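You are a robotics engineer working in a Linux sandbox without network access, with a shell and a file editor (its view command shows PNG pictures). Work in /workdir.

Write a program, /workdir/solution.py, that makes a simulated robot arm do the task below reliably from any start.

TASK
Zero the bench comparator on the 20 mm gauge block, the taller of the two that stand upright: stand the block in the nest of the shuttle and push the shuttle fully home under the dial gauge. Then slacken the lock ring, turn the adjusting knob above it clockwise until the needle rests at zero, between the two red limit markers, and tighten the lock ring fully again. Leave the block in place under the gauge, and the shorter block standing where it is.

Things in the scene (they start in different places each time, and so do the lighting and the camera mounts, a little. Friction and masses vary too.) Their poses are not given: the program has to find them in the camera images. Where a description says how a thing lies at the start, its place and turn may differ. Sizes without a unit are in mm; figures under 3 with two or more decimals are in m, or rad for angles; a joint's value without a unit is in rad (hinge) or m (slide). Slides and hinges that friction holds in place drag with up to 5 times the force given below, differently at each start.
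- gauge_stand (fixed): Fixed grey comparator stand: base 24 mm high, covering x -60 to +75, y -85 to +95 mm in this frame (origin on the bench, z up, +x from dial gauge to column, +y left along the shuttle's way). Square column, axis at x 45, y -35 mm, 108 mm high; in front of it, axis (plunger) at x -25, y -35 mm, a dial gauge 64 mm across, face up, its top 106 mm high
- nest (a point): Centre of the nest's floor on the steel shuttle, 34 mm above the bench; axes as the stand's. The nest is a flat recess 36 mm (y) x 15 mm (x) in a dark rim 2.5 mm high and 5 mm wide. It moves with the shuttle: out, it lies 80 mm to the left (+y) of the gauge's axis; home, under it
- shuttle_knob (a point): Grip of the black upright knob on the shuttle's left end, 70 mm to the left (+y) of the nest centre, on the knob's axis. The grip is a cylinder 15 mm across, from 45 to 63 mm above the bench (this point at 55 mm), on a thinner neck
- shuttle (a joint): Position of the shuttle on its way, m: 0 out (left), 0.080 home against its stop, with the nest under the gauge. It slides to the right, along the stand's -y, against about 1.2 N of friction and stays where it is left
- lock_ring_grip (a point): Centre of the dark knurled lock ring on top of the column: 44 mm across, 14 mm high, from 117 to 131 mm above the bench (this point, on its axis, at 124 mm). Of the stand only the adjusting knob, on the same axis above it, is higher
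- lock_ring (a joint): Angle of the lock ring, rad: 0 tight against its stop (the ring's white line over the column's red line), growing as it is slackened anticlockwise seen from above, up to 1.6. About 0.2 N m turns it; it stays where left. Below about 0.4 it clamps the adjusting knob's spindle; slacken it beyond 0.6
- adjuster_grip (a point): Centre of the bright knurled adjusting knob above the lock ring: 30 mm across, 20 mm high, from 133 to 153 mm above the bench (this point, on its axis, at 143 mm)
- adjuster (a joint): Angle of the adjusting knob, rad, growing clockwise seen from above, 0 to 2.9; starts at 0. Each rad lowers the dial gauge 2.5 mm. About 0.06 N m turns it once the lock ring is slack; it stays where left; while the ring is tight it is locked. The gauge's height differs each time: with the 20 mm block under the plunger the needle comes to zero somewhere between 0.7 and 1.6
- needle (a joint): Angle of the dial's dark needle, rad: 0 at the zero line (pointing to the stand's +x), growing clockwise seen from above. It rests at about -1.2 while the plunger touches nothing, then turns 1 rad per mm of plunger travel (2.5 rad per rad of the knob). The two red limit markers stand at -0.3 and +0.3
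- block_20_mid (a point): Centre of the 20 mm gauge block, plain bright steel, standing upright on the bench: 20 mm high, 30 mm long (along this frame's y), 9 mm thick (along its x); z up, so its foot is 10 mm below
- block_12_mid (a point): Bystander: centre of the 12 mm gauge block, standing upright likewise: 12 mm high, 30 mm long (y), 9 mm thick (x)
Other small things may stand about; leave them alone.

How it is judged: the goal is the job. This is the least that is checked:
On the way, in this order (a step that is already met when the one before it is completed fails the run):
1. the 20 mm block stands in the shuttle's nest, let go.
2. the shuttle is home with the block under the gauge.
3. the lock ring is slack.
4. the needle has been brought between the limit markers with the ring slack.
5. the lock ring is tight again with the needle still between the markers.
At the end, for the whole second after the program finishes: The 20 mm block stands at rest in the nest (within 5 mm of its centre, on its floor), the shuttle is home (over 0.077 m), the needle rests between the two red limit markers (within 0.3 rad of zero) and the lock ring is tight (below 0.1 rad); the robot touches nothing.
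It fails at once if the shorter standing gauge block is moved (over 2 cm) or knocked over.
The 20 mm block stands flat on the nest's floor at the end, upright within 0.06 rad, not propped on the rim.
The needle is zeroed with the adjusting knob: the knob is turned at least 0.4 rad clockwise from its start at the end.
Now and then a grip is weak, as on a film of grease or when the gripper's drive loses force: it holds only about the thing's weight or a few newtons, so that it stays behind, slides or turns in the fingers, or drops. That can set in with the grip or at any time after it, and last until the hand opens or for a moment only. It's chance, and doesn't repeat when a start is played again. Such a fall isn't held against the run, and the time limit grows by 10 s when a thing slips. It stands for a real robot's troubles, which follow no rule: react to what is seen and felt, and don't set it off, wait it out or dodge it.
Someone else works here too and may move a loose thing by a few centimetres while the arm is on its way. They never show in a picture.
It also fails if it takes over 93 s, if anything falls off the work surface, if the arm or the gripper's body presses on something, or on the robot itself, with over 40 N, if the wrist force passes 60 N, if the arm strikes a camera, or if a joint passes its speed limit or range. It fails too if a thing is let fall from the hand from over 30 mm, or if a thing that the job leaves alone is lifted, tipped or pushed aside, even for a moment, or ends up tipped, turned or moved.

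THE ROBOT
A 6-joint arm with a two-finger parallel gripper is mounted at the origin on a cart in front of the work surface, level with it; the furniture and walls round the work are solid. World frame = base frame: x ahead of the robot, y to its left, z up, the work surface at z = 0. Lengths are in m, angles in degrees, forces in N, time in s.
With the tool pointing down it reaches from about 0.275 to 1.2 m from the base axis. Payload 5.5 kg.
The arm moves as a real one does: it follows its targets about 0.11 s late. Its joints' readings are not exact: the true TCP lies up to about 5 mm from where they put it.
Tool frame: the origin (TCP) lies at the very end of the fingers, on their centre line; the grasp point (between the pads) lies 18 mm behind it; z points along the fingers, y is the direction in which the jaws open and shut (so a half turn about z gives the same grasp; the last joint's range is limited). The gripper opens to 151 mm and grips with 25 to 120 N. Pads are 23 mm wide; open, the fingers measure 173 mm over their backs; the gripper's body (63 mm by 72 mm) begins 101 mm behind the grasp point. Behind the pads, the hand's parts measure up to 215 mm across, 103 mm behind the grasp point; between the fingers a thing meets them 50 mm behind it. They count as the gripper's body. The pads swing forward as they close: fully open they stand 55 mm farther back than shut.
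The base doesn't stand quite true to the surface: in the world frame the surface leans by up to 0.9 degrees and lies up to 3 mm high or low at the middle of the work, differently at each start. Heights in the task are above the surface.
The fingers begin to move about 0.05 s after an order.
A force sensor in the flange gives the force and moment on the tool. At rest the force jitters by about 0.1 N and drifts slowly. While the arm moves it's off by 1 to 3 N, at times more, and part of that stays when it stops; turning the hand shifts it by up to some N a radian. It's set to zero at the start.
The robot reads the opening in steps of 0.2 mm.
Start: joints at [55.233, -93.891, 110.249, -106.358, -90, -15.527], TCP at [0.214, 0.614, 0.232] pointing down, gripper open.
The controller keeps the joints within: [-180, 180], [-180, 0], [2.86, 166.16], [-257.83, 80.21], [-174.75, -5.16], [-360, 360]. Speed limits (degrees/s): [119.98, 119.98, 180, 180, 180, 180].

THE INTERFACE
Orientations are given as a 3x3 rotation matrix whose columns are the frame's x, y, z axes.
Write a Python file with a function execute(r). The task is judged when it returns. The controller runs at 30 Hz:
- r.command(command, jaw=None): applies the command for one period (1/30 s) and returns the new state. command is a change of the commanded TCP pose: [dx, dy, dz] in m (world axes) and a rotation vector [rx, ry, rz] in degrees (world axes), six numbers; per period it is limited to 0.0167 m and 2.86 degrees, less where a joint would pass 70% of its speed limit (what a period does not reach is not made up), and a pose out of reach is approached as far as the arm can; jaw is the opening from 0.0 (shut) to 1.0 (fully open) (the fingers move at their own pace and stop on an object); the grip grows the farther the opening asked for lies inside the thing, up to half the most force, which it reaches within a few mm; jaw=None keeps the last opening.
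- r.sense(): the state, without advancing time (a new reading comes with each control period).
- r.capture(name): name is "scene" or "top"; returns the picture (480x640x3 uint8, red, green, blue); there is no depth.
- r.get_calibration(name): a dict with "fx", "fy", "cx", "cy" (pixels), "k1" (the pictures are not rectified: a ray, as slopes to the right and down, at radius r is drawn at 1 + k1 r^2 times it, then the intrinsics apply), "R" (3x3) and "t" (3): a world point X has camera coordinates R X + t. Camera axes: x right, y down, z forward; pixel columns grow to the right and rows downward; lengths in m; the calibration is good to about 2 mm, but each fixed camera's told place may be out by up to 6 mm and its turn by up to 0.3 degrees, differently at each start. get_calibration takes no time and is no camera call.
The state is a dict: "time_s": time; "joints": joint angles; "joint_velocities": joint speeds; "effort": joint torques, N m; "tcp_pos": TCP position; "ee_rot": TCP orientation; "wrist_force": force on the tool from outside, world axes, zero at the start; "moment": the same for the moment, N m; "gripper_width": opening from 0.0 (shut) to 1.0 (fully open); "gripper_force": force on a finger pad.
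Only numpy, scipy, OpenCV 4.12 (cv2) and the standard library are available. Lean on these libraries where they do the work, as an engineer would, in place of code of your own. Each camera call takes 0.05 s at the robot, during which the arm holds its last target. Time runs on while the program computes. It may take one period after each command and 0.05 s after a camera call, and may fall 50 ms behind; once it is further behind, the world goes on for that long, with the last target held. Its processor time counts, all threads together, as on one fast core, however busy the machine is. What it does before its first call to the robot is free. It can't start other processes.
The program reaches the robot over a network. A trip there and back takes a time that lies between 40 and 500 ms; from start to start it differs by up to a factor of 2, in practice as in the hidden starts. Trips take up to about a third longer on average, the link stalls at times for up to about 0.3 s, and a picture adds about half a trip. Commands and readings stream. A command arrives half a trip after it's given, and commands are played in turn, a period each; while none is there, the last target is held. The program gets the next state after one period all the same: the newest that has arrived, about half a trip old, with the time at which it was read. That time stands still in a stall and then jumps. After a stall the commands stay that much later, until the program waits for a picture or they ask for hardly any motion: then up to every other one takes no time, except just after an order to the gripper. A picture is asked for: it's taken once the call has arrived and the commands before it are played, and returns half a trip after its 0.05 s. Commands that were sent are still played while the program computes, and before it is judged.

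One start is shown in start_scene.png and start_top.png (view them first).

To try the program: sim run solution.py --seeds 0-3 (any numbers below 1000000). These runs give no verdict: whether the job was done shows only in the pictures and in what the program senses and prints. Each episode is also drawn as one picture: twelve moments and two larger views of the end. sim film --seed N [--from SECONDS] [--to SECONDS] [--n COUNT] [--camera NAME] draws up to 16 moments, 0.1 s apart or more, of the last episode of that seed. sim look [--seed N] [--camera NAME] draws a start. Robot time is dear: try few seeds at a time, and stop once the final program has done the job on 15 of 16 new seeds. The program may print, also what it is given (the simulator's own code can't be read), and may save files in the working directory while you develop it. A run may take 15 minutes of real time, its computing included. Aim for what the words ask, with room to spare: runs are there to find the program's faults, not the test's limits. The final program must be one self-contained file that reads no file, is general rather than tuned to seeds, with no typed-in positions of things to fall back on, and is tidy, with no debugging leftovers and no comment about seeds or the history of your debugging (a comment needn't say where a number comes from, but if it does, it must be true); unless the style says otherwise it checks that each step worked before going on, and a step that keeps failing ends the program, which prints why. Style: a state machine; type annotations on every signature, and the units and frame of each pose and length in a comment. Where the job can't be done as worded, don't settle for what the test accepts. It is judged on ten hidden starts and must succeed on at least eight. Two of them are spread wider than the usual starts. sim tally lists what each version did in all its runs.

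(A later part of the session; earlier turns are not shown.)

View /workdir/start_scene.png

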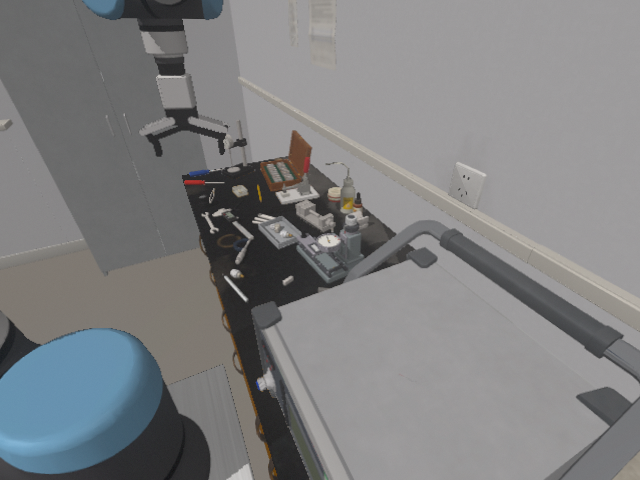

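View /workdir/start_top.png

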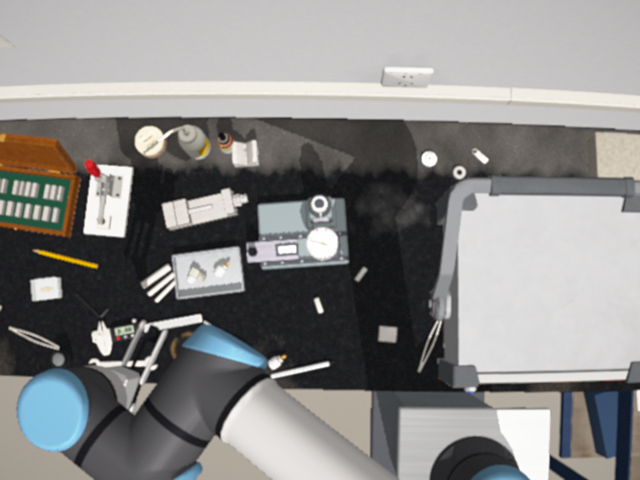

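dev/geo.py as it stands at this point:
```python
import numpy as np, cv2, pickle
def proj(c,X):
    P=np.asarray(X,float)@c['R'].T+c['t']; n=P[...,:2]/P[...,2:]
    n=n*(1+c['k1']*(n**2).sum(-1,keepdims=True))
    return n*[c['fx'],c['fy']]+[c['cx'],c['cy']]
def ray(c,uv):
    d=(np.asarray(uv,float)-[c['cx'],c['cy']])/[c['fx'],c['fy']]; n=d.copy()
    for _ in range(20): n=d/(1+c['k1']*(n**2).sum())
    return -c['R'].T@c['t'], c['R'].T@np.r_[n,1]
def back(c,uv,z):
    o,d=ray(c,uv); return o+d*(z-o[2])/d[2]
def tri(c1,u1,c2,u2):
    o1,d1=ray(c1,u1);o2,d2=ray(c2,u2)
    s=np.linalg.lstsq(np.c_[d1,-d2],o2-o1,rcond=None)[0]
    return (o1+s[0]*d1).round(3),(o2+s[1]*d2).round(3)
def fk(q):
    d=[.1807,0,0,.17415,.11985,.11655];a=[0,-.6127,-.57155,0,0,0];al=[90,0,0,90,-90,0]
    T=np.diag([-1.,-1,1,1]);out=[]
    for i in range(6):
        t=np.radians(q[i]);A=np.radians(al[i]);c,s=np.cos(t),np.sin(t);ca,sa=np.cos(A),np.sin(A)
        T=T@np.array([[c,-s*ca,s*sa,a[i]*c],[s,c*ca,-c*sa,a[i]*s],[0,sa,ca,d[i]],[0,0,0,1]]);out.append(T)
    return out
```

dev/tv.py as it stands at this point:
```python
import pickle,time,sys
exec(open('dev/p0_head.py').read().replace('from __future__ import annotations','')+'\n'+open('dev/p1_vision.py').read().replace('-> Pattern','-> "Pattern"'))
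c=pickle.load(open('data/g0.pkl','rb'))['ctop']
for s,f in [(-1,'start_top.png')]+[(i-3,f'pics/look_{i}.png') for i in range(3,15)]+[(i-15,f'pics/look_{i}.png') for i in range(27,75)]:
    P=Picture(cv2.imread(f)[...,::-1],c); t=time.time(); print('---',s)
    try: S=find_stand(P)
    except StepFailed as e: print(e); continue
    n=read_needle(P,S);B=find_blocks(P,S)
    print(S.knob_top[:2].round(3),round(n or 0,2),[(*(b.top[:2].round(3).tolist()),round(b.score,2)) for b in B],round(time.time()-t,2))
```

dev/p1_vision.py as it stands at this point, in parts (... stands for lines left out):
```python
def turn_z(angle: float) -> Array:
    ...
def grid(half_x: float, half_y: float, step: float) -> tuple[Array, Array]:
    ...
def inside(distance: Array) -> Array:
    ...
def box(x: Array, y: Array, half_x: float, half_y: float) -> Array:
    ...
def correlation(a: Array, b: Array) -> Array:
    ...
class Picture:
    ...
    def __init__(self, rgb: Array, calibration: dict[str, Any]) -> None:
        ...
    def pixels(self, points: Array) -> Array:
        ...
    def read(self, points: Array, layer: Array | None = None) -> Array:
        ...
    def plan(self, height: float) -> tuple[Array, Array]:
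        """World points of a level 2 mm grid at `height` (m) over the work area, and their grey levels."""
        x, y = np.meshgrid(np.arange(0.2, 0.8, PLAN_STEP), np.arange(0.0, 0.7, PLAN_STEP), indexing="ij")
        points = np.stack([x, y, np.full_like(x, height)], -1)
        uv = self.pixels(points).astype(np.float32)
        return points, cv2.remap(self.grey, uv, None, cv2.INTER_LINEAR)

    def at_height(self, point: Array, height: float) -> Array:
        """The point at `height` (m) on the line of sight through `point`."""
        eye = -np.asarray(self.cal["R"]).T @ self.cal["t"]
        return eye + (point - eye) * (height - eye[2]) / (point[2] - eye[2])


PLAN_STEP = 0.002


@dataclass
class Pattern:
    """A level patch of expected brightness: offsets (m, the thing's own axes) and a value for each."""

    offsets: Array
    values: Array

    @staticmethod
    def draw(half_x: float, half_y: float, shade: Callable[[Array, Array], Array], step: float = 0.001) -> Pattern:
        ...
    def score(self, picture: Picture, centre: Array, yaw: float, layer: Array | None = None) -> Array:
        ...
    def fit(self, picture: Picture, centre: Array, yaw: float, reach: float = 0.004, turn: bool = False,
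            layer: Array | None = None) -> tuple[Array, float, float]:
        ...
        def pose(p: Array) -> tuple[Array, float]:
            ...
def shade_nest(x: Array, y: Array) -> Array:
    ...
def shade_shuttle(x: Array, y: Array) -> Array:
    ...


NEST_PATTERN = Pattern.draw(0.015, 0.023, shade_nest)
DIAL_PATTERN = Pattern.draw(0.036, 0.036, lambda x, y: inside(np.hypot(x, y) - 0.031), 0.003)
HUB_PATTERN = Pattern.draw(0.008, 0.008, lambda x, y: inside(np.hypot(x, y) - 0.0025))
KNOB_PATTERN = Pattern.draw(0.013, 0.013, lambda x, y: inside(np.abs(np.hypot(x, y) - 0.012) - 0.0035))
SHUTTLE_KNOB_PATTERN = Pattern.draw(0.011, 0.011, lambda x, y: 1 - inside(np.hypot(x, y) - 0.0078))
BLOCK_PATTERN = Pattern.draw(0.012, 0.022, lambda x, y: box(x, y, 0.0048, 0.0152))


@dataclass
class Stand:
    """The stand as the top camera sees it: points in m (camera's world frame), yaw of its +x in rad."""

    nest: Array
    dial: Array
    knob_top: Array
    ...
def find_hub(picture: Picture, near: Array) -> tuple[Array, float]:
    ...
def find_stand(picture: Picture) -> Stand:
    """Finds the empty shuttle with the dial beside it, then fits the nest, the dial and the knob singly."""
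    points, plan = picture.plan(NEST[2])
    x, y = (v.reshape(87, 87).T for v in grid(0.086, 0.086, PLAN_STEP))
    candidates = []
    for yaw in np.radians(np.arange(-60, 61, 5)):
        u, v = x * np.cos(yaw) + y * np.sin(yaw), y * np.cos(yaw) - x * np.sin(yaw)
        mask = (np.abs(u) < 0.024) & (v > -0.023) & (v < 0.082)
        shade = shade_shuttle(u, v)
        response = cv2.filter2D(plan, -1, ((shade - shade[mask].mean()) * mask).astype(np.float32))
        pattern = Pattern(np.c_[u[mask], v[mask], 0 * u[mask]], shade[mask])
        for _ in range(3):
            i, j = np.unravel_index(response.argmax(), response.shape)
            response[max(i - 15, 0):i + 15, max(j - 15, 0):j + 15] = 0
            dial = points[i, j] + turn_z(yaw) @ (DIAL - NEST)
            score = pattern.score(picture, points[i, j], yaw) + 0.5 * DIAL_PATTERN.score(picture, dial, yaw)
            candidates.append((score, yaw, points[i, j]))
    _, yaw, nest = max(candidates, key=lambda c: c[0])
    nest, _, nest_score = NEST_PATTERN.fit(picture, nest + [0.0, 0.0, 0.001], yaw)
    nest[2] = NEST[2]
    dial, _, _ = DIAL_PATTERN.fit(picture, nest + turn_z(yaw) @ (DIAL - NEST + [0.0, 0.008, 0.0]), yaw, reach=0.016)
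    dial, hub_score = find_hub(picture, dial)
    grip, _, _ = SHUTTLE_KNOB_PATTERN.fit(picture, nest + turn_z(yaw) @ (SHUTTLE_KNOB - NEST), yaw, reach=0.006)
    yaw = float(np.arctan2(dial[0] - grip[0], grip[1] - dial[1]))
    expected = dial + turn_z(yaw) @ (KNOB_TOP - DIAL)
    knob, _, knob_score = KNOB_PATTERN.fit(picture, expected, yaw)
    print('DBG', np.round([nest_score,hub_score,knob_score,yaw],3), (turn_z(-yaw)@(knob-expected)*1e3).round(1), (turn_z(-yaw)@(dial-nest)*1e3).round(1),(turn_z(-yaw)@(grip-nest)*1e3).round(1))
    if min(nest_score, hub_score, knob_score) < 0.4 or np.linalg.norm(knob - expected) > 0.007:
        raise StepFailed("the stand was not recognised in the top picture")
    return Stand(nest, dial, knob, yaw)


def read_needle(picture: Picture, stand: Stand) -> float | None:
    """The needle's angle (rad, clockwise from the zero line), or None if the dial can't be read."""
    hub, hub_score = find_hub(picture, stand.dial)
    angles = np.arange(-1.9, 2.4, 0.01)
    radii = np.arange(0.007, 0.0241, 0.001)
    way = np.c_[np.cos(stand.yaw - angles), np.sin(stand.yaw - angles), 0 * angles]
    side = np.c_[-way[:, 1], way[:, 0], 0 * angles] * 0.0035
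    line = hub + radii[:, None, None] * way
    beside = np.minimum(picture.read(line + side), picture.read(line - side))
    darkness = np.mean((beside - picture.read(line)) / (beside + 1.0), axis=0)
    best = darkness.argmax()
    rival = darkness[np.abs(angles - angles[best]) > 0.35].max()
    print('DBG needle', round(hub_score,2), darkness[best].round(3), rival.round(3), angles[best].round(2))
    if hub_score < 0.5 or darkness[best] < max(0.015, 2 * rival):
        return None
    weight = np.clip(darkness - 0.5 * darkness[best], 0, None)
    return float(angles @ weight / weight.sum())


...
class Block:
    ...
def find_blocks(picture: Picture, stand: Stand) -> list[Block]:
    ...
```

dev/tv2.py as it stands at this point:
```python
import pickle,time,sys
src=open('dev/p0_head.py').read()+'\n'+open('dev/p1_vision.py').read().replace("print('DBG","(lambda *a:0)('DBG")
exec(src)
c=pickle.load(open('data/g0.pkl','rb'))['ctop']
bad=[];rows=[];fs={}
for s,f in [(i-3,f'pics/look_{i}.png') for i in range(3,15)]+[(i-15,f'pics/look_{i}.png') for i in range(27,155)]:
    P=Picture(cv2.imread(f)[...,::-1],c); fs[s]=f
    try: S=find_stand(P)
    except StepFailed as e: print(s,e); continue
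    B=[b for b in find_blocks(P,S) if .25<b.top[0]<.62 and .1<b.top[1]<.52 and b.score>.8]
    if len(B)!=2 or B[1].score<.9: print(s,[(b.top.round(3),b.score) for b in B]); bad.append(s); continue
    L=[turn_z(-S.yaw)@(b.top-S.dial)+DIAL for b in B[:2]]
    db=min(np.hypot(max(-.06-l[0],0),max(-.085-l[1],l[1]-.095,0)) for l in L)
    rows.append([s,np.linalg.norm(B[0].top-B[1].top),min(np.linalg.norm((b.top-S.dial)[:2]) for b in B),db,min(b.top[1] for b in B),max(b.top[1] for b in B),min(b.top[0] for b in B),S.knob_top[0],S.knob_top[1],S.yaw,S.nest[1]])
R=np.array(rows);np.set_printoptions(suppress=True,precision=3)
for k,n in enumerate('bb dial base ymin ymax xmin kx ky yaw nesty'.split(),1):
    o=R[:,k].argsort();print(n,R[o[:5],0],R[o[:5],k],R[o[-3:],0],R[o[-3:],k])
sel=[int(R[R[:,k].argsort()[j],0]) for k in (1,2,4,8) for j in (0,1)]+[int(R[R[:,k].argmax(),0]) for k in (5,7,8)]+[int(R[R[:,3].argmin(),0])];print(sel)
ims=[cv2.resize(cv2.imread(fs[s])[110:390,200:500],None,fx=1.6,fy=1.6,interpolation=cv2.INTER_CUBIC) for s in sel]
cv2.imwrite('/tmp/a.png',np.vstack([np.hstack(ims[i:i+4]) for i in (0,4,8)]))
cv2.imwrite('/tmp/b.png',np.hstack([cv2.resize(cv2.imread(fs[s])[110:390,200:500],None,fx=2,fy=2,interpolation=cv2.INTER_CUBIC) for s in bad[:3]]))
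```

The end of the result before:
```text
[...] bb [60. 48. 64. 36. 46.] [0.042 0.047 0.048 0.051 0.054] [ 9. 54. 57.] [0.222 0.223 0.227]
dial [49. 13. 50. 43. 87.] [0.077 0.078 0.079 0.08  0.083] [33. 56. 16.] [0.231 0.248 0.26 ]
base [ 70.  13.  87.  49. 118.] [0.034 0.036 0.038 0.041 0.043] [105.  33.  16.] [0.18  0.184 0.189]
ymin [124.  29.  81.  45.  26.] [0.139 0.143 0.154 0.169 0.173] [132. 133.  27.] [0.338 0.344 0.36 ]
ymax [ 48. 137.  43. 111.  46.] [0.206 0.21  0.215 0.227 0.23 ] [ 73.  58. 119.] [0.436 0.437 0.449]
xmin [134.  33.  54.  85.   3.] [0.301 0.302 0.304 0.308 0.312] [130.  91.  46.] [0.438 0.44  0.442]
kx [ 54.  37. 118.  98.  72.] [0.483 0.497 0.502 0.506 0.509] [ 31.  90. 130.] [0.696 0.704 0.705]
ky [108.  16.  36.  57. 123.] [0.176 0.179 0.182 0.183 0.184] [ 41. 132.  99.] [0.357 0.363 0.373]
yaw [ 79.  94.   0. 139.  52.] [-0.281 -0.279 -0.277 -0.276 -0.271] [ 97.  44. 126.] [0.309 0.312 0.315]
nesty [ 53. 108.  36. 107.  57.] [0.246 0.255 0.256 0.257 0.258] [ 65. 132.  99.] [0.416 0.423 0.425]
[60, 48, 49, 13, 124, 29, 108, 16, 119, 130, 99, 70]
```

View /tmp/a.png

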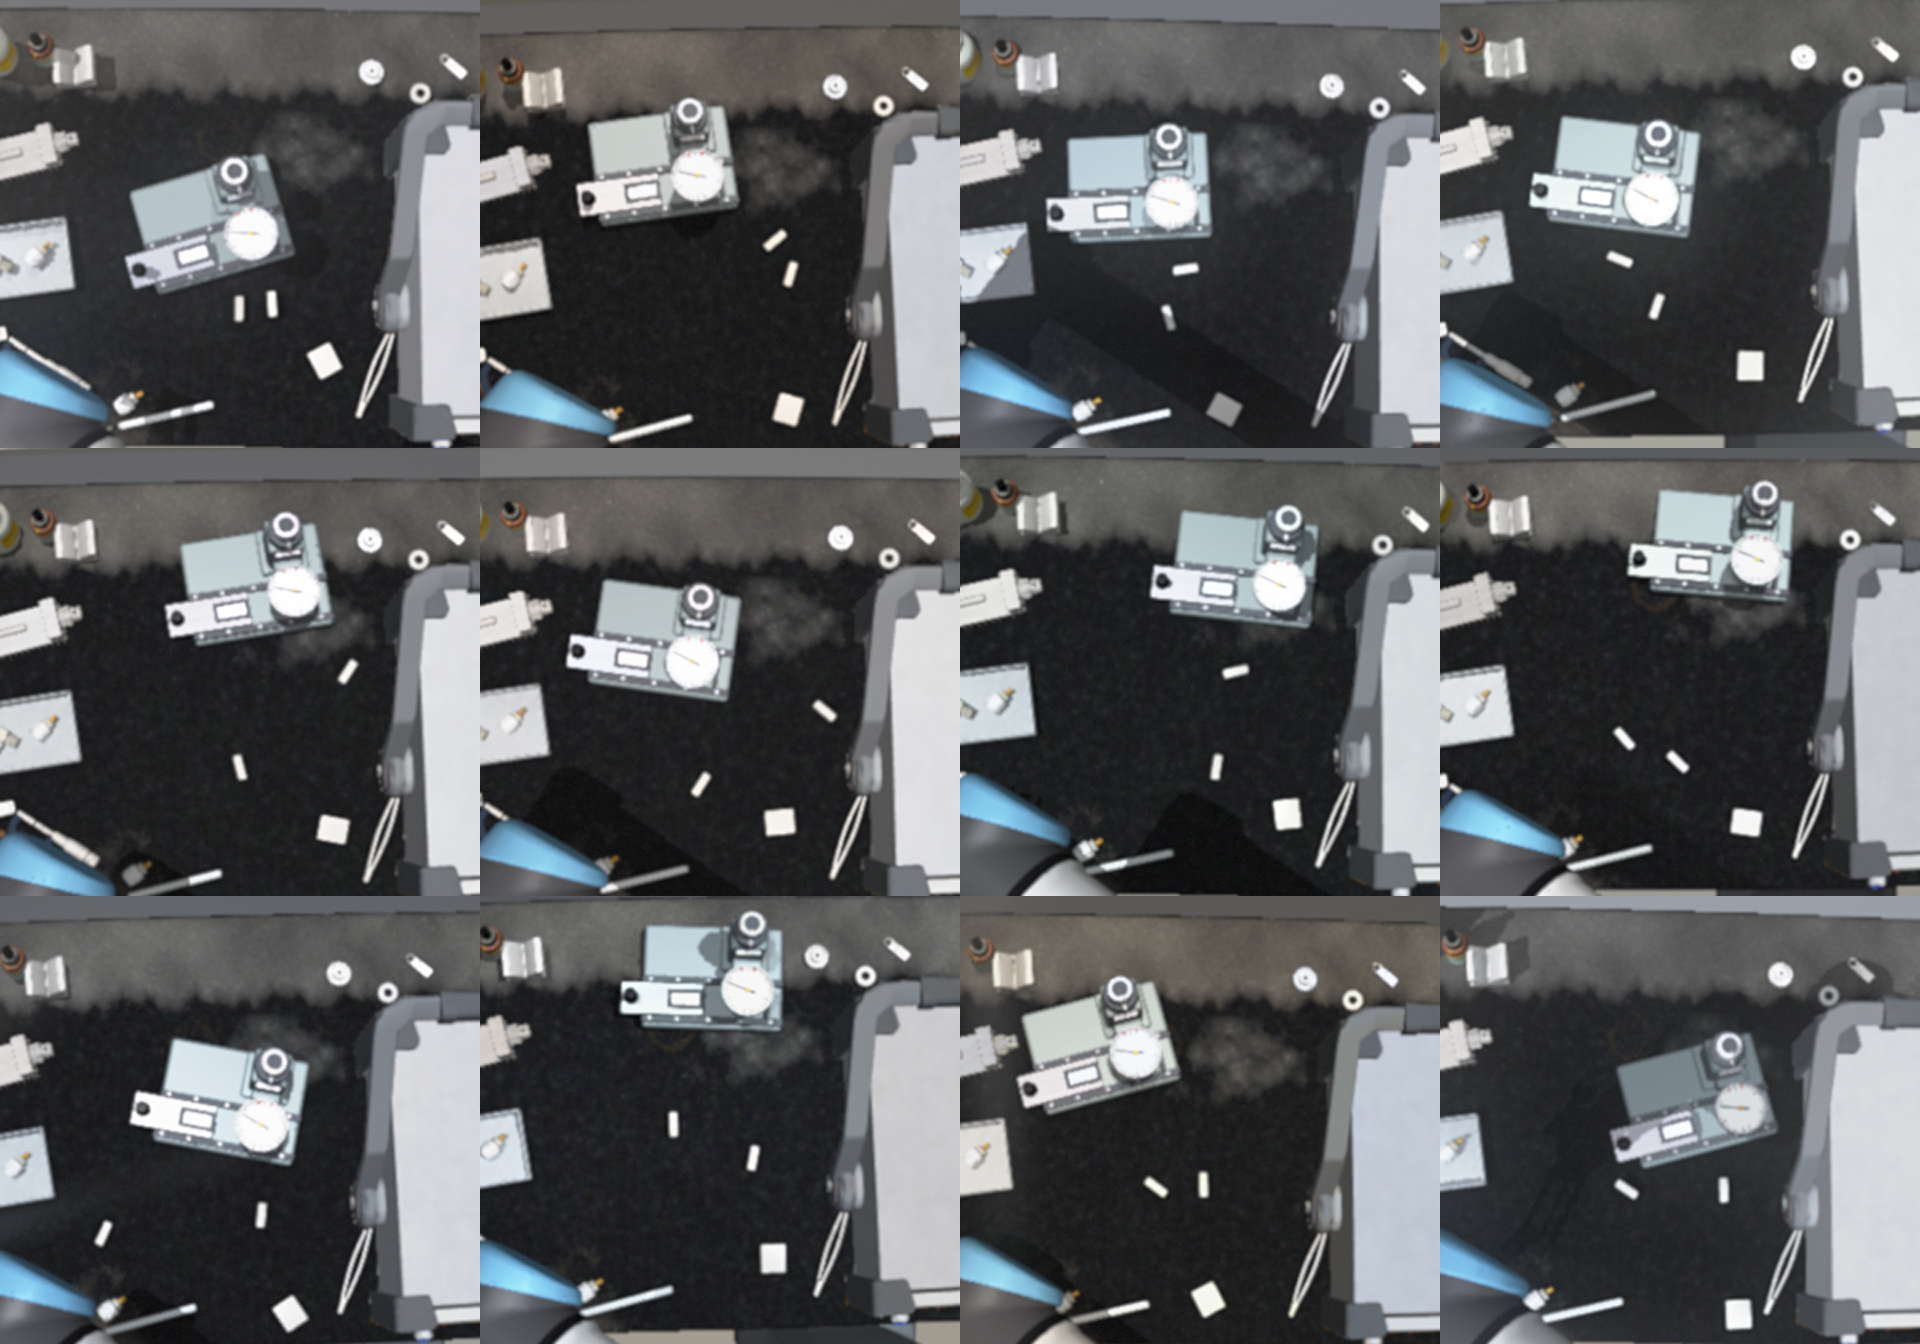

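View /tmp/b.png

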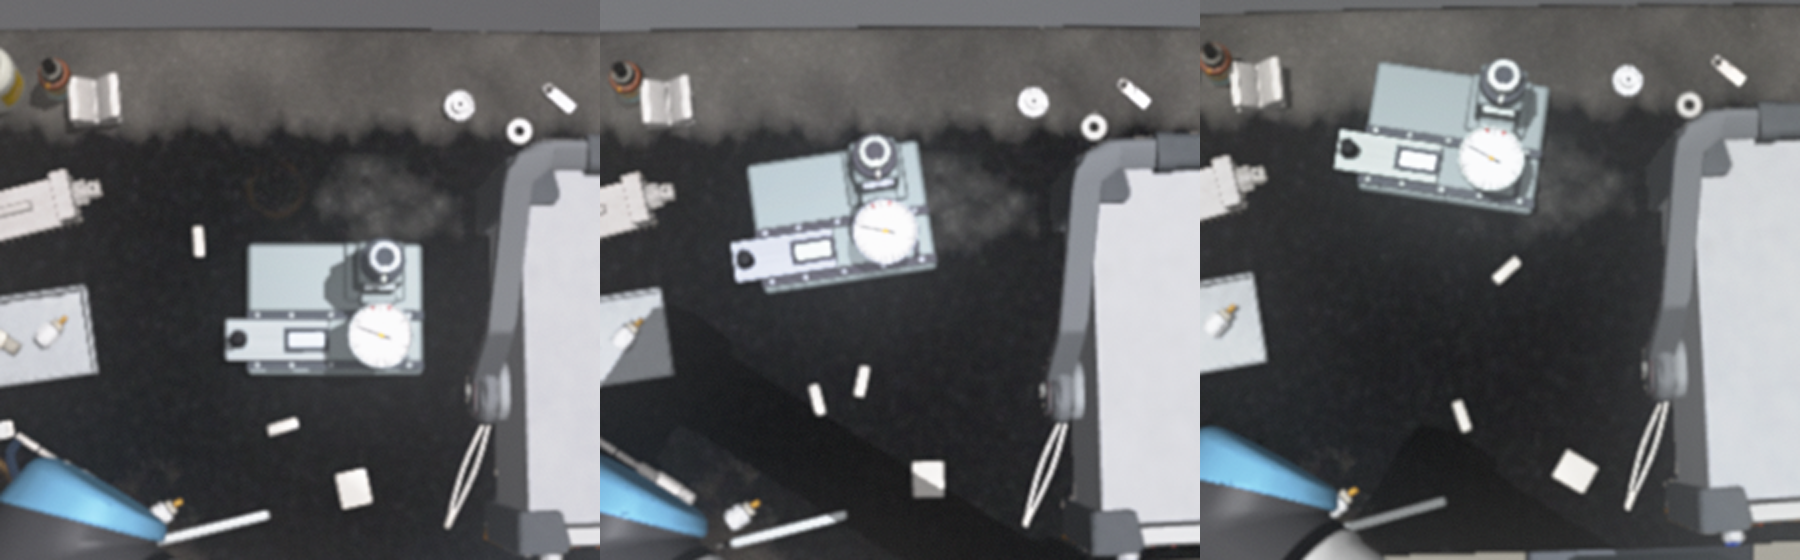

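```bash
cd /workdir; python3 -c "
import sys;sys.path.insert(0,'dev')
from geo import *
d=pickle.load(open('data/g0.pkl','rb'));c=d['ctop'];s=d['cscene']
for a,b in [((777,140),(910,303)),((875,142),(966,327)),((772,175),(898,367)),((862,177),(946,392))]: print('socket',tri(c,np.array(a)/2,s,np.array(b)/2))
# lines along y: intersect in the x-z plane
def line(a,b):
    o1,d1=ray(c,np.array(a)/2);o2,d2=ray(s,np.array(b)/2)
    t=np.linalg.solve(np.c_[d1[[0,2]],-d2[[0,2]]],(o2-o1)[[0,2]]);return (o1+t[0]*d1).round(3),(o2+t[1]*d2).round(3)
print('trunk top/wall',line((600,170),(800,306)));print('trunk low',line((600,197),(800,338)));print('bench edge',line((400,245),(770,400)))
A=cv2.resize(d['top'][0][160:400,420:540,::-1],None,fx=4,fy=4,interpolation=cv2.INTER_CUBIC);B=cv2.resize(d['scene'][0][130:370,230:500,::-1],None,fx=4,fy=4,interpolation=cv2.INTER_CUBIC)
cv2.imwrite('/tmp/a.png',np.hstack([A,B]))
"
```

View /tmp/a.png

```text
socket (array([0.762, 0.216, 0.3  ]), array([0.763, 0.216, 0.301]))
socket (array([0.762, 0.133, 0.301]), array([0.762, 0.132, 0.301]))
socket (array([0.76 , 0.215, 0.219]), array([0.762, 0.212, 0.22 ]))
socket (array([0.757, 0.134, 0.223]), array([0.758, 0.132, 0.224]))
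trunk top/wall (array([0.759, 0.369, 0.233]), array([0.759, 0.411, 0.233]))
trunk low (array([0.746, 0.371, 0.196]), array([0.746, 0.386, 0.196]))
bench edge (array([0.738, 0.579, 0.074]), array([0.738, 0.432, 0.074]))
```

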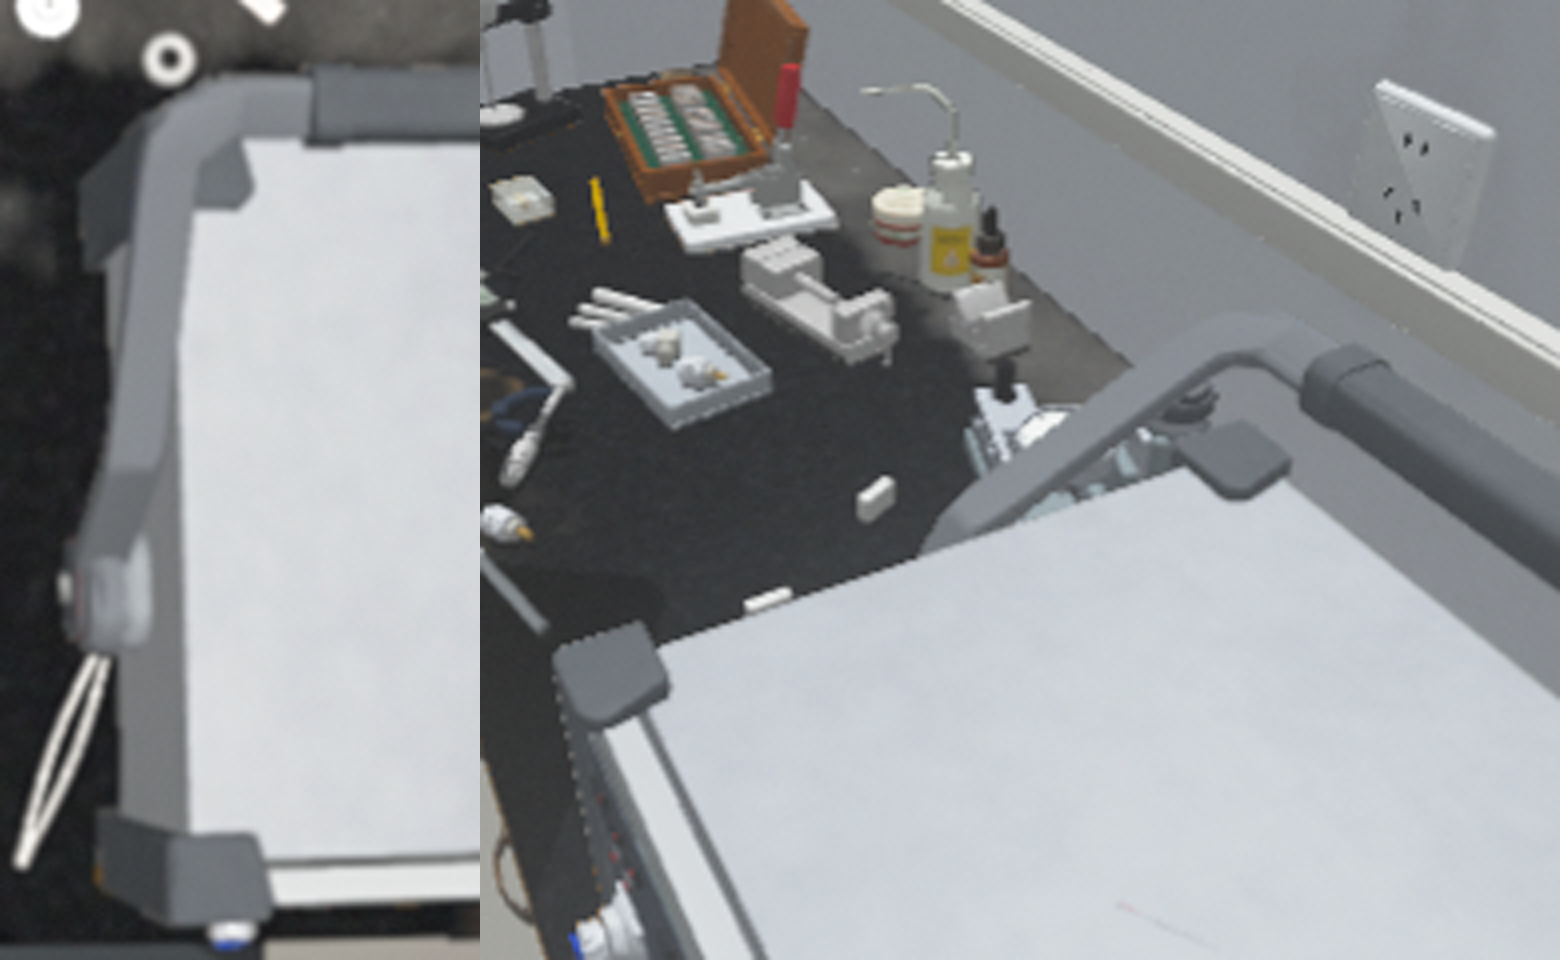

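```bash
cd /workdir; cat > dev/p0_head.py <<'E'
"""Zeroes the bench comparator on the 20 mm gauge block.

The top camera finds the stand and the blocks and reads the needle and the lock ring. Touch does the rest: the
bench gives the height, the adjusting knob ties the camera to the arm, and a pinch tells the two blocks apart.

Units are m, rad, s, N and N m throughout. Frames:
  world   the robot's base frame, as its joint readings have it;
  camera  the world frame as the top camera's calibration has it, z counted from the bench;
  stand   the stand's own frame (+x from dial to column, +y to the left, z up from the bench).
A hand pose is six numbers: TCP x, y, z (m, world), lean about world x and y (rad), heading of the jaw axis (rad).
"""
from __future__ import annotations

from dataclasses import dataclass
from enum import Enum, auto
from typing import Any, Callable

import cv2
import numpy as np
from scipy import ndimage, optimize
from scipy.spatial.transform import Rotation

Array = np.ndarray
cv2.setNumThreads(1)

# The stand: points in m, stand frame, with the shuttle out.
NEST = np.array([-0.025, 0.045, 0.034])
DIAL = np.array([-0.025, -0.035, 0.104])
KNOB_TOP = np.array([0.045, -0.035, 0.153])
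SHUTTLE_KNOB = NEST + [0.0, 0.070, 0.021]
RING_TOP = 0.131  # m above the bench
RIM_HEIGHT = 0.0025  # m above the nest's floor
NEST_PLAY = 0.003  # m between a centred block and the rim, on every side
KNOB_WIDTH, RING_WIDTH, BLOCK_WIDTH = 0.030, 0.044, 0.009  # m, across the jaws
NEEDLE_REST = -1.2  # rad
NEEDLE_GAIN = 2.5  # rad of needle per rad of knob

# The robot.
PERIOD = 1 / 30  # s
FULL_OPENING = 0.151  # m
FINGER_LINK = 0.080  # m, radius of the arc on which the pads swing
PAD_HALF_WIDTH = 0.0115  # m
TOOL_DOWN = np.diag([-1.0, 1.0, -1.0])  # tool axes in the world: fingers down, jaws along y
UP = np.array([0.0, 0.0, 1.0])

# The hand's working heights: m of the fingertips above the bench.
CLEAR_HEIGHT = 0.175  # above every part of the stand
CARRY_HEIGHT = 0.060  # above the shuttle, even with a block that has slid down in the fingers
TEST_HEIGHT = 0.0155  # between the tops of the two blocks
GRIP_HEIGHT = 0.006  # when holding the block, so that the fingers stay above the nest's rim
PUSH_HEIGHT = 0.047
RING_HEIGHT = 0.118
KNOB_HEIGHT = 0.138

WORK_AREA = ((0.2, 0.8), (0.0, 0.7))  # m, camera frame: the x and y ranges that are searched
PLAN_STEP = 0.002  # m, about one pixel of the top camera
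ALONG_WALL = -np.pi / 2  # rad, world: the jaw heading that keeps the finger links off the back wall
SLACK_ANGLE = 0.95  # rad, aimed for when slackening the ring


class StepFailed(Exception):
    """The job cannot go on; the message says why."""


E
python3 - <<'E'
s=open('dev/p1_vision.py').read()
s=s.replace("PLAN_STEP = 0.002\n\n\n","")
s=s.replace('np.arange(0.2, 0.8, PLAN_STEP), np.arange(0.0, 0.7, PLAN_STEP), indexing="ij")','*(np.arange(low, high, PLAN_STEP) for low, high in WORK_AREA), indexing="ij")')
s=s[:s.index("@dataclass\nclass Block")]+'''def read_ring(picture: Picture, stand: Stand) -> float | None:
    """The lock ring's angle (rad, anticlockwise from tight) by its white line, or None if it can't be read."""
    centre = np.r_[stand.knob_top[:2], RING_TOP]
    angles = np.arange(-0.4, 1.8, 0.01)
    radii = np.arange(0.018, 0.0211, 0.001)

    def brightness(shift: float) -> Array:
        heading = stand.yaw + np.pi + angles + shift
        return picture.read(centre + radii[:, None, None] * np.c_[np.cos(heading), np.sin(heading), 0 * angles])

    line = brightness(0.0)
    contrast = np.mean(1 - np.maximum(brightness(-0.22), brightness(0.22)) / (line + 1.0), axis=0)
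    print('DBG ring', contrast.max().round(2), contrast[np.abs(angles-angles[contrast.argmax()])>.3].max().round(2), angles[contrast.argmax()].round(2))
    if contrast.max() < 0.15:
        return None
    weight = np.clip(contrast - 0.5 * contrast.max(), 0, None) * (np.abs(angles - angles[contrast.argmax()]) < 0.2)
    return float(angles @ weight / weight.sum())


@dataclass
class Block:
    """A standing block: centre of its top (m, camera frame), heading of its thickness (rad), match score."""

    top: Array
    yaw: float
    score: float


def find_blocks(picture: Picture, stand: Stand) -> list[Block]:
    """Lone bright 30 x 9 mm tops on the bench round the stand, best match first."""
    points, plan = picture.plan(0.016)
    bench = cv2.medianBlur(np.clip(plan, 0, 255).astype(np.uint8), 25).astype(np.float32)
    count, labels, stats, _ = cv2.connectedComponentsWithStats((plan > 1.5 * bench + 25).astype(np.uint8))
    layer = np.sqrt(picture.grey)
    blocks = []
    for label in range(1, count):
        if not 35 <= stats[label, cv2.CC_STAT_AREA] <= 190:
            continue
        blob = points[labels == label]
        centre = blob.mean(0)
        local = turn_z(-stand.yaw) @ (centre - stand.dial) + DIAL
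        on_stand = -0.062 < local[0] < 0.1 and -0.09 < local[1] < 0.1
        if on_stand or not (0.25 < centre[0] < 0.7 and 0.09 < centre[1] < 0.56):
            continue
        across = np.linalg.eigh(np.cov(blob[:, :2].T))[1][:, 0]
        block = Block(*BLOCK_PATTERN.fit(picture, centre, np.arctan2(across[1], across[0]), 0.002, True, layer))
        if block.score > 0.75:
            blocks.append(block)
    return sorted(blocks, key=lambda b: -b.score)


def free_space(picture: Picture, blocks: list[Block]) -> tuple[Array, Array]:
    """Grid points on the bench (m, camera frame) and their distances (m) to anything but bare mat and `blocks`."""
    points, plan = picture.plan(0.016)
    distances = np.min([np.linalg.norm(points - b.top, axis=-1) for b in blocks], axis=0)
    mat = np.median(plan[distances < 0.04])
    bare = (plan < 1.5 * mat + 35) | (distances < 0.021)
    return points, cv2.distanceTransform(np.pad(bare, 1).astype(np.uint8), cv2.DIST_L2, 5)[1:-1, 1:-1] * PLAN_STEP


'''
s=s.replace("BLOCK_PATTERN = Pattern.draw(0.012, 0.022,","BLOCK_PATTERN = Pattern.draw(0.017, 0.025,")
open('dev/p1_vision.py','w').write(s)
E
cat > dev/p2_arm.py <<'E'
def pose(position: Array, heading: float, lean: tuple[float, float] = (0.0, 0.0)) -> Array:
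    """A hand pose from a TCP position (m, world), a jaw heading (rad) and a lean about world x and y (rad)."""
    return np.r_[position, lean, heading]


def orientation(hand: Array) -> Array:
    """The tool's axes in the world for a hand pose."""
    return Rotation.from_rotvec([hand[3], hand[4], 0.0]).as_matrix() @ turn_z(hand[5] - np.pi / 2) @ TOOL_DOWN


def direction(heading: float) -> Array:
    """Level unit vector at `heading` (rad)."""
    return turn_z(heading)[:, 0]


def nearest_heading(heading: float, to: float) -> float:
    """`heading` (rad) plus the number of half turns that brings it closest to `to`."""
    return to + (heading - to + np.pi / 2) % np.pi - np.pi / 2


def pad_setback(opening: float) -> float:
    """How far (m) the fingertips stand behind the TCP at an opening (m)."""
    return FINGER_LINK - float(np.sqrt(FINGER_LINK ** 2 - (opening / 2) ** 2))


class Arm:
    """Smooth and guarded motions over the delayed command link."""

    def __init__(self, robot: Any) -> None:
        self.robot = robot
        self.state = robot.sense()
        self.rotation = np.asarray(self.state["ee_rot"])  # commanded tool axes, world
        self.target = pose(self.position, np.arctan2(self.rotation[1, 1], self.rotation[0, 1]))  # commanded pose
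        self.opening = FULL_OPENING  # m, commanded

    @property
    def position(self) -> Array:
        """Measured TCP position (m, world)."""
        return np.array(self.state["tcp_pos"])

    @property
    def width(self) -> float:
        """Measured opening (m)."""
        return self.state["gripper_width"] * FULL_OPENING

    @property
    def pad_force(self) -> float:
        """Force on the pads (N); unlike the wrist's, this reading has no offset."""
        return self.state["gripper_force"]

    @property
    def wrench(self) -> Array:
        """Force (N) and moment (N m) at the wrist, world axes."""
        return np.r_[self.state["wrist_force"], self.state["moment"]]

    def step(self, target: Array | None = None, opening: float | None = None) -> None:
        """Commands one period towards a hand pose and an opening (m); None keeps the last one."""
        target = self.target if target is None else target
        rotation = orientation(target)
        turn = Rotation.from_matrix(rotation @ self.rotation.T).as_rotvec(degrees=True)
        jaw = None
        if opening is not None and opening != self.opening:
            self.opening, jaw = opening, opening / FULL_OPENING
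        self.state = self.robot.command(np.r_[target[:3] - self.target[:3], turn], jaw)
        self.target, self.rotation = target.copy(), rotation

    def wait(self, seconds: float) -> None:
        """Holds still until the readings are `seconds` newer."""
        end = self.state["time_s"] + seconds
        while self.state["time_s"] < end - 1e-3:
            self.step()

    def move(self, *goals: Array, opening: float | None = None, speed: float = 0.35, spin: float = 1.3,
             blend: int = 7, stop: Callable[[], bool] | None = None) -> bool:
        """Passes through hand poses at `speed` (m/s) and `spin` (rad/s), rounding corners over `blend` periods.

        Returns False if `stop` ended the move early.
        """
        path = [self.target]
        for goal in goals:
            delta = goal - path[-1]
            seconds = max(np.linalg.norm(delta[:3]) / speed, np.linalg.norm(delta[3:]) / spin)
            path += list(np.linspace(path[-1], goal, int(np.ceil(seconds / PERIOD)) + 1)[1:])
        padded = np.array([path[0]] * (blend - 2) + path + [path[-1]] * (blend - 1))
        for k in range(len(padded) - blend + 1):
            self.step(padded[k:k + blend].mean(0), opening)
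            if stop is not None and stop():
                return False
        return True

    def settle(self) -> None:
        """Waits, for a second at most, until the hand reads as being at its target."""
        for _ in range(30):
            turn = Rotation.from_matrix(self.rotation @ np.asarray(self.state["ee_rot"]).T).magnitude()
            if np.linalg.norm(self.position - self.target[:3]) < 0.0005 and turn < 0.005:
                return
            self.step()

    def tare(self) -> Array:
        """The wrist's reading (N and N m, world axes) once the hand is at rest."""
        self.settle()
        readings = []
        for _ in range(6):
            self.step()
            readings.append(self.wrench)
        return np.mean(readings[2:], axis=0)

    def shifted(self, offset: Array, turn: float = 0.0) -> Array:
        """The commanded pose moved by `offset` (m, world) and turned by `turn` (rad) about the vertical."""
        return self.target + np.r_[offset, 0.0, 0.0, turn]

    def creep(self, way: Array, distance: float, lead: float, touched: Callable[[], bool]) -> Array | None:
        """Feels its way along a unit vector (world) for `distance` (m); gives the TCP (m, world) at a contact.

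        The target never runs more than `lead` (m) ahead of the reading, which bounds the contact force whatever
        the link's delay.
        """
        start, sent = self.target.copy(), 0.0
        for _ in range(round((1.5 + 0.8 * distance / lead) / PERIOD)):
            reached = float((self.position - start[:3]) @ way)
            if touched():
                contact = self.position
                self.step(start + np.r_[way * min(reached, sent), 0.0, 0.0, 0.0])
                return contact
            if reached > distance - 0.0003:
                break
            sent = max(sent, min(sent + lead / 5, reached + lead, distance))
            self.step(start + np.r_[way * sent, 0.0, 0.0, 0.0])
        return None

    def set_jaws(self, opening: float, speed: float = 0.15) -> None:
        """Brings the jaws to an opening (m) at `speed` (m/s) and waits until they have got there or stopped."""
        count = int(np.ceil(abs(opening - self.opening) / speed / PERIOD))
        for value in np.linspace(self.opening, opening, count + 1)[1:]:
            self.step(opening=float(value))
        end = self.state["time_s"] + 0.6
        while abs(self.width - opening) > 0.0006 and self.state["time_s"] < end:
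            self.step()

    def feel_across(self, thing: float) -> float | None:
        """Closes until a pad meets a fixed thing `thing` m wide; gives its offset (m) along the jaw axis."""
        rest, opening = self.tare(), self.opening
        while self.pad_force < 0.5:
            if self.width < thing - 0.004:
                return None
            self.step(opening=min(self.opening, max(self.opening - 0.0012, self.width - 0.005)))
        gap = self.width + self.pad_force * 0.0005 - thing  # the pad gives way by about 0.5 mm of opening per N
        push = 0.0
        for _ in range(3):
            push += (self.wrench - rest)[:3] @ direction(self.target[5])
            self.step(opening=opening)
        return float(np.sign(push)) * max(gap, 0.0) / 2


E
cat > dev/p3_job.py <<'E'
class State(Enum):
    SURVEY = auto()
    TOUCH_BENCH = auto()
    TOUCH_KNOB = auto()
    TEST_BLOCK = auto()
    PICK = auto()
    PLACE = auto()
    PUSH_HOME = auto()
    SLACKEN = auto()
    ADJUST = auto()
    TIGHTEN = auto()
    DONE = auto()


class Job:
    """The state machine: each state's method does one step, checks it and returns the next state."""

    def __init__(self, robot: Any) -> None:
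        self.robot = robot
        self.arm = Arm(robot)
        self.calibration = robot.get_calibration("top")
        self.shift = np.zeros(3)  # m, from the camera frame to the world frame
        self.ring = 0.0
        self.knob = 0.0
        self.needle = NEEDLE_REST

    def run(self) -> None:
        state, visits = State.SURVEY, dict.fromkeys(State, 0)
        while state is not State.DONE:
            visits[state] += 1
            if visits[state] > (8 if state is State.ADJUST else 4):
                raise StepFailed(f"{state.name} keeps failing")
            self.say(state.name)
            if hasattr(self.robot,'mark'): self.robot.mark(state.name)
            state = getattr(self, state.name.lower())()
        self.say("done")

    def say(self, text: str) -> None:
        print(f"{self.arm.state['time_s']:5.1f} s  {text}")

    def picture(self) -> Picture:
        return Picture(self.robot.capture("top"), self.calibration)

    def above(self, point: Array, height: float, opening: float = 0.0) -> Array:
        """The TCP (m, world) that puts the fingertips `height` (m) above the bench at a camera-frame point."""
        return np.r_[point[:2], height - pad_setback(opening)] + self.shift

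    def travel(self, goal: Array, height: float = CLEAR_HEIGHT, **options: Any) -> bool:
        """Goes up to `height` (m above the bench), across, and down to a hand pose."""
        start, end = self.arm.target.copy(), goal.copy()
        start[2], end[2] = max(start[2], height + self.shift[2]), max(end[2], height + self.shift[2])
        return self.arm.move(start, end, goal, **options)

    def safe_height(self, goal: Array, low: float) -> float:
        """`low` (m) if the straight way to a TCP (m, world) keeps off the stand, else the height that clears it."""
        line = np.linspace(self.arm.target[:3], goal, 30) - self.shift
        local = (line - self.stand.dial) @ turn_z(self.stand.yaw) + DIAL
        gaps = np.linalg.norm(local[:, :2] - np.clip(local[:, :2], [-0.06, -0.085], [0.075, 0.13]), axis=1)
        return low if gaps.min() > min(0.05, gaps[0] - 0.001, gaps[-1] - 0.001) else CLEAR_HEIGHT

    def look_at(self, point: Array) -> Picture:
        """Takes a picture with the hand beyond a camera-frame point and the wrist leaning out of the way."""
        spot = self.above(point + [0.05, -0.04, 0.0], CLEAR_HEIGHT + 0.01)
        spot[:2] = min(spot[0], 0.66), max(spot[1], 0.17)
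        self.travel(pose(spot, self.arm.target[5], (0.27, 0.0)))
        self.arm.wait(0.1)
        return self.picture()

    def survey(self) -> State:
        picture = self.picture()
        self.stand = find_stand(picture)
        self.ring_zero = read_ring(picture, self.stand) or 0.0
        read_needle(picture, self.stand)
        self.blocks = find_blocks(picture, self.stand)[:2]
        if len(self.blocks) < 2:
            self.say("fewer than two standing blocks in view")
            return State.SURVEY
        points, room = free_space(picture, self.blocks)
        distances = np.array([np.linalg.norm(points - b.top, axis=-1) for b in self.blocks])
        cost = distances.max(0) + 20 * (np.clip(0.07 - distances.min(0), 0, None) + np.clip(0.065 - room, 0, None))
        self.bare_spot = points.reshape(-1, 3)[cost.argmin()]
        rooms=[room.ravel()[d.argmin()] for d in distances]
        if rooms[1] > rooms[0]:
            self.blocks.reverse()
        print('DBG', self.blocks, rooms, self.bare_spot)
        return State.TOUCH_BENCH

    def touch_bench(self) -> State:
        arm = self.arm
        self.travel(pose(self.above(self.bare_spot, 0.011), ALONG_WALL + 0.6), opening=0.0)
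        arm.settle()
        contact = arm.creep(-UP, 0.022, 0.0008, lambda: arm.pad_force > 0.25)
        if contact is None:
            raise StepFailed("no bench was felt under the hand")
        self.shift[2] = contact[2]
        return State.TOUCH_KNOB

    def touch_knob(self) -> State:
        arm = self.arm
        rows, values = [], []
        for heading, opening in ((ALONG_WALL, 0.070), (ALONG_WALL + np.pi / 4, 0.052)):
            goal = pose(self.above(self.stand.knob_top, 0.141, KNOB_WIDTH), heading)
            if rows:
                arm.move(goal, opening=opening)
            else:
                self.travel(goal + np.r_[UP * 0.02, 0, 0, 0], opening=opening)
                arm.move(goal, speed=0.08)
            offset = arm.feel_across(KNOB_WIDTH)
            if offset is None:
                raise StepFailed("the adjusting knob was not felt between the fingers")
            rows.append(direction(heading)[:2])
            values.append(rows[-1] @ self.shift[:2] + offset)
            self.shift[:2] = np.linalg.lstsq(np.array(rows), np.array(values), rcond=None)[0]
        print('DBG shift', self.shift*1e3)
        return State.TEST_BLOCK

    def relocate(self) -> bool:
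        """Looks at the first of the two blocks again, in case it has been moved."""
        block, other = self.blocks
        seen = [b for b in find_blocks(self.look_at(block.top), self.stand)
                if np.linalg.norm(b.top - other.top) > 0.008 and np.linalg.norm(b.top - block.top) < 0.08]
        if seen:
            self.blocks[0] = seen[0]
            print('DBG moved', (seen[0].top-block.top)*1e3, seen[0].score)
        return bool(seen)

    def straddle(self) -> bool:
        """Lowers the open fingers on both sides of the first block's top; False if they landed on something."""
        arm, block = self.arm, self.blocks[0]
        heading = nearest_heading(block.yaw, self.stand.yaw)
        self.travel(pose(self.above(block.top, 0.0235, 0.024), heading), opening=0.024)
        arm.settle()
        if arm.creep(-UP, 0.006, 0.0012, lambda: arm.pad_force > 0.25) is not None:
            self.say("a finger landed on something")
            return False
        return True

    def test_block(self) -> State:
        arm = self.arm
        if not self.relocate():
            self.say('not seen')
        if not self.straddle():
            return State.TEST_BLOCK
        arm.move(pose(self.above(self.blocks[0].top, TEST_HEIGHT), arm.target[5]), speed=0.05, blend=3)
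        arm.set_jaws(BLOCK_WIDTH - 0.002, 0.06)
        tall = arm.pad_force > 0.25 or arm.width > BLOCK_WIDTH - 0.001
        print('DBG test', arm.width, arm.pad_force)
        arm.set_jaws(0.024)
        if tall:
            return State.PICK
        self.blocks.reverse()
        return State.TEST_BLOCK

    def pick(self) -> State:
        arm = self.arm
        if not self.relocate() or not self.straddle():
            return State.PICK
        arm.move(pose(self.above(self.blocks[0].top, GRIP_HEIGHT), arm.target[5]), speed=0.06, blend=3)
        arm.set_jaws(BLOCK_WIDTH - 0.0015, 0.06)
        print('DBG grip', arm.width, arm.pad_force)
        return State.PLACE

    def place(self) -> State:
        arm, stand = self.arm, self.stand
        across, along = direction(stand.yaw), direction(stand.yaw + np.pi / 2)
        over = self.above(stand.nest, CARRY_HEIGHT)
        front = over - 0.09 * across
        self.travel(pose(front, stand.yaw), self.safe_height(front, CARRY_HEIGHT))
        arm.move(pose(over, stand.yaw))
        rest = arm.tare()
        print('DBG over', arm.width, arm.pad_force)
        def pressed(way: Array, force: float) -> Callable[[], bool]:
            return lambda: (rest - arm.wrench)[:3] @ way > force
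        floor = self.above(stand.nest, NEST[2] + GRIP_HEIGHT)
        contact = arm.creep(-UP, over[2] - floor[2] - 0.006, 0.004, pressed(-UP, 3.0))
        if contact is None:
            contact = arm.creep(-UP, 0.012, 0.001, pressed(-UP, 3.0))
        print('DBG floor', (contact - floor)*1e3)
        centre = contact + 0.0007 * UP
        for way in (across, -across, along, -along):
            arm.move(pose(centre, stand.yaw), blend=3)
            rest = arm.tare()
            wall = arm.creep(way, 0.0075, 0.001, pressed(way, 2.0 if abs(way@across)>.5 else 1.0))
            print('DBG wall', None if wall is None else (wall - centre) @ way * 1e3)
        arm.move(pose(centre - 0.0004 * UP, stand.yaw), blend=3)
        arm.set_jaws(0.024, 0.06)
        self.look_at(stand.nest)
        return State.PUSH_HOME

    def push_home(self) -> State:
        arm, stand = self.arm, self.stand
        way = direction(stand.yaw - np.pi / 2)
        behind = -way * (0.070 + 0.0075 + PAD_HALF_WIDTH)
        home = self.above(stand.dial + behind, PUSH_HEIGHT)
        self.travel(pose(self.above(stand.nest + behind - 0.007 * way, PUSH_HEIGHT), stand.yaw), 0.08, opening=0.0)
        rest = arm.tare()
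        arm.move(pose(home - 0.005 * way, stand.yaw), speed=0.06)
        arm.settle()
        contact = arm.creep(way, 0.012, 0.0012, lambda: (rest - arm.wrench)[:3] @ way > 11.0)
        print('DBG home', None if contact is None else (contact - home) @ way * 1e3)
        arm.move(arm.shifted(-0.004 * way), blend=3)
        return State.SLACKEN

    def twist(self, width: float, height: float, angle: float, limit: float) -> None:
        """Grips the ring or knob (`width` and fingertip `height` in m) and turns it by `angle` (rad, anticlockwise)."""
        arm = self.arm
        opening = width + 0.012
        goal = pose(self.above(self.stand.knob_top, height, width), ALONG_WALL - angle / 2)
        self.travel(pose(self.above(self.stand.knob_top, 0.160), goal[5]), opening=opening)
        arm.move(goal, speed=0.15)
        rest = arm.tare()
        arm.set_jaws(width - 0.005, 0.08)
        arm.move(arm.shifted(np.zeros(3), angle), spin=0.9, stop=lambda: abs(arm.wrench[5] - rest[5]) > limit)
        arm.settle()
        arm.set_jaws(opening)

    def read_stand(self) -> None:
        arm, stand = self.arm, self.stand
        lean = float(np.clip(0.22 + 0.8 * (stand.dial[1] - 0.18), 0.22, 0.38))
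        self.travel(pose(self.above(stand.knob_top, CLEAR_HEIGHT + 0.005), ALONG_WALL, (lean, 0.0)), 0.162)
        arm.wait(0.1)
        picture = self.picture()
        self.needle, self.ring = read_needle(picture, stand), read_ring(picture, stand)
        self.say(f"needle {self.needle}, ring {self.ring}")

    def slacken(self) -> State:
        self.twist(RING_WIDTH, RING_HEIGHT, SLACK_ANGLE, 1.6)
        self.read_stand()
        return State.ADJUST

    def adjust(self) -> State:
        if self.needle > NEEDLE_REST + 0.12:
            turn = -self.needle / NEEDLE_GAIN
        else:
            turn = 0.7 if self.knob == 0 else 0.48
        self.twist(KNOB_WIDTH, KNOB_HEIGHT, -turn, 0.8)
        self.knob += turn
        self.read_stand()
        return State.TIGHTEN if abs(self.needle) < 0.1 else State.ADJUST

    def tighten(self) -> State:
        self.twist(RING_WIDTH, RING_HEIGHT, -SLACK_ANGLE - 0.2, 1.5)
        self.read_stand()
        return State.DONE


def execute(r: Any) -> None:
    """Does the job; prints why if it has to give up."""
    try:
        Job(r).run()
    except StepFailed as failure:
        print(f"Stopped: {failure}")
E
cat > dev/mk.sh <<'E'
cd /workdir; cat dev/p0_head.py dev/p1_vision.py dev/p2_arm.py dev/p3_job.py > dev/full.py; cat dev/full.py dev/rec.py > dev/x.py
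E
sh dev/mk.sh
cat > dev/tv3.py <<'E'
import pickle,time,sys
exec(open('dev/full.py').read().replace("print('DBG ring'","dbg.append(('r'").replace("angles[contrast.argmax()].round(2))","angles[contrast.argmax()].round(2)))").replace("print('DBG","(lambda *a:0)('DBG"))
c=pickle.load(open('data/g0.pkl','rb'))['ctop']; dbg=[]; sc=[];rg=[];nd=[]
for s,f in [(-1,'start_top.png')]+[(i-3,f'pics/look_{i}.png') for i in range(3,15)]+[(i-15,f'pics/look_{i}.png') for i in range(27,155)]:
    P=Picture(cv2.imread(f)[...,::-1],c)
    S=find_stand(P); B=find_blocks(P,S); sc.append([s]+([b.score for b in B]+[0,0,0])[:3]); rg.append(read_ring(P,S) or 9); nd.append(read_needle(P,S) or 9)
np.set_printoptions(suppress=True,precision=3)
sc=np.array(sc);print(sc[sc[:,2].argsort()[:4]],sc[sc[:,3].argsort()[-4:]])
print(np.percentile(rg,[0,2,16,50,84,98,100]),np.percentile(nd,[0,2,16,50,84,98,100]),np.percentile([d[1:3] for d in dbg],[0,5,50,95,100],axis=0))
E
python3 dev/tv3.py
```

```text
[[  3.      0.963   0.918   0.   ]
 [128.      0.955   0.927   0.   ]
 [ 18.      0.959   0.928   0.   ]
 [111.      0.954   0.935   0.   ]] [[121.      0.971   0.946   0.808]
 [ 50.      0.967   0.959   0.826]
 [  2.      0.964   0.955   0.841]
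 [135.      0.972   0.964   0.875]]
[-0.027 -0.016 -0.     0.016  0.034  0.048  0.054] [-1.257 -1.246 -1.231 -1.216 -1.205 -1.189 -1.176] [[ 0.24 -0.04]
 [ 0.3  -0.01]
 [ 0.38  0.03]
 [ 0.45  0.08]
 [ 0.48  0.14]]
```

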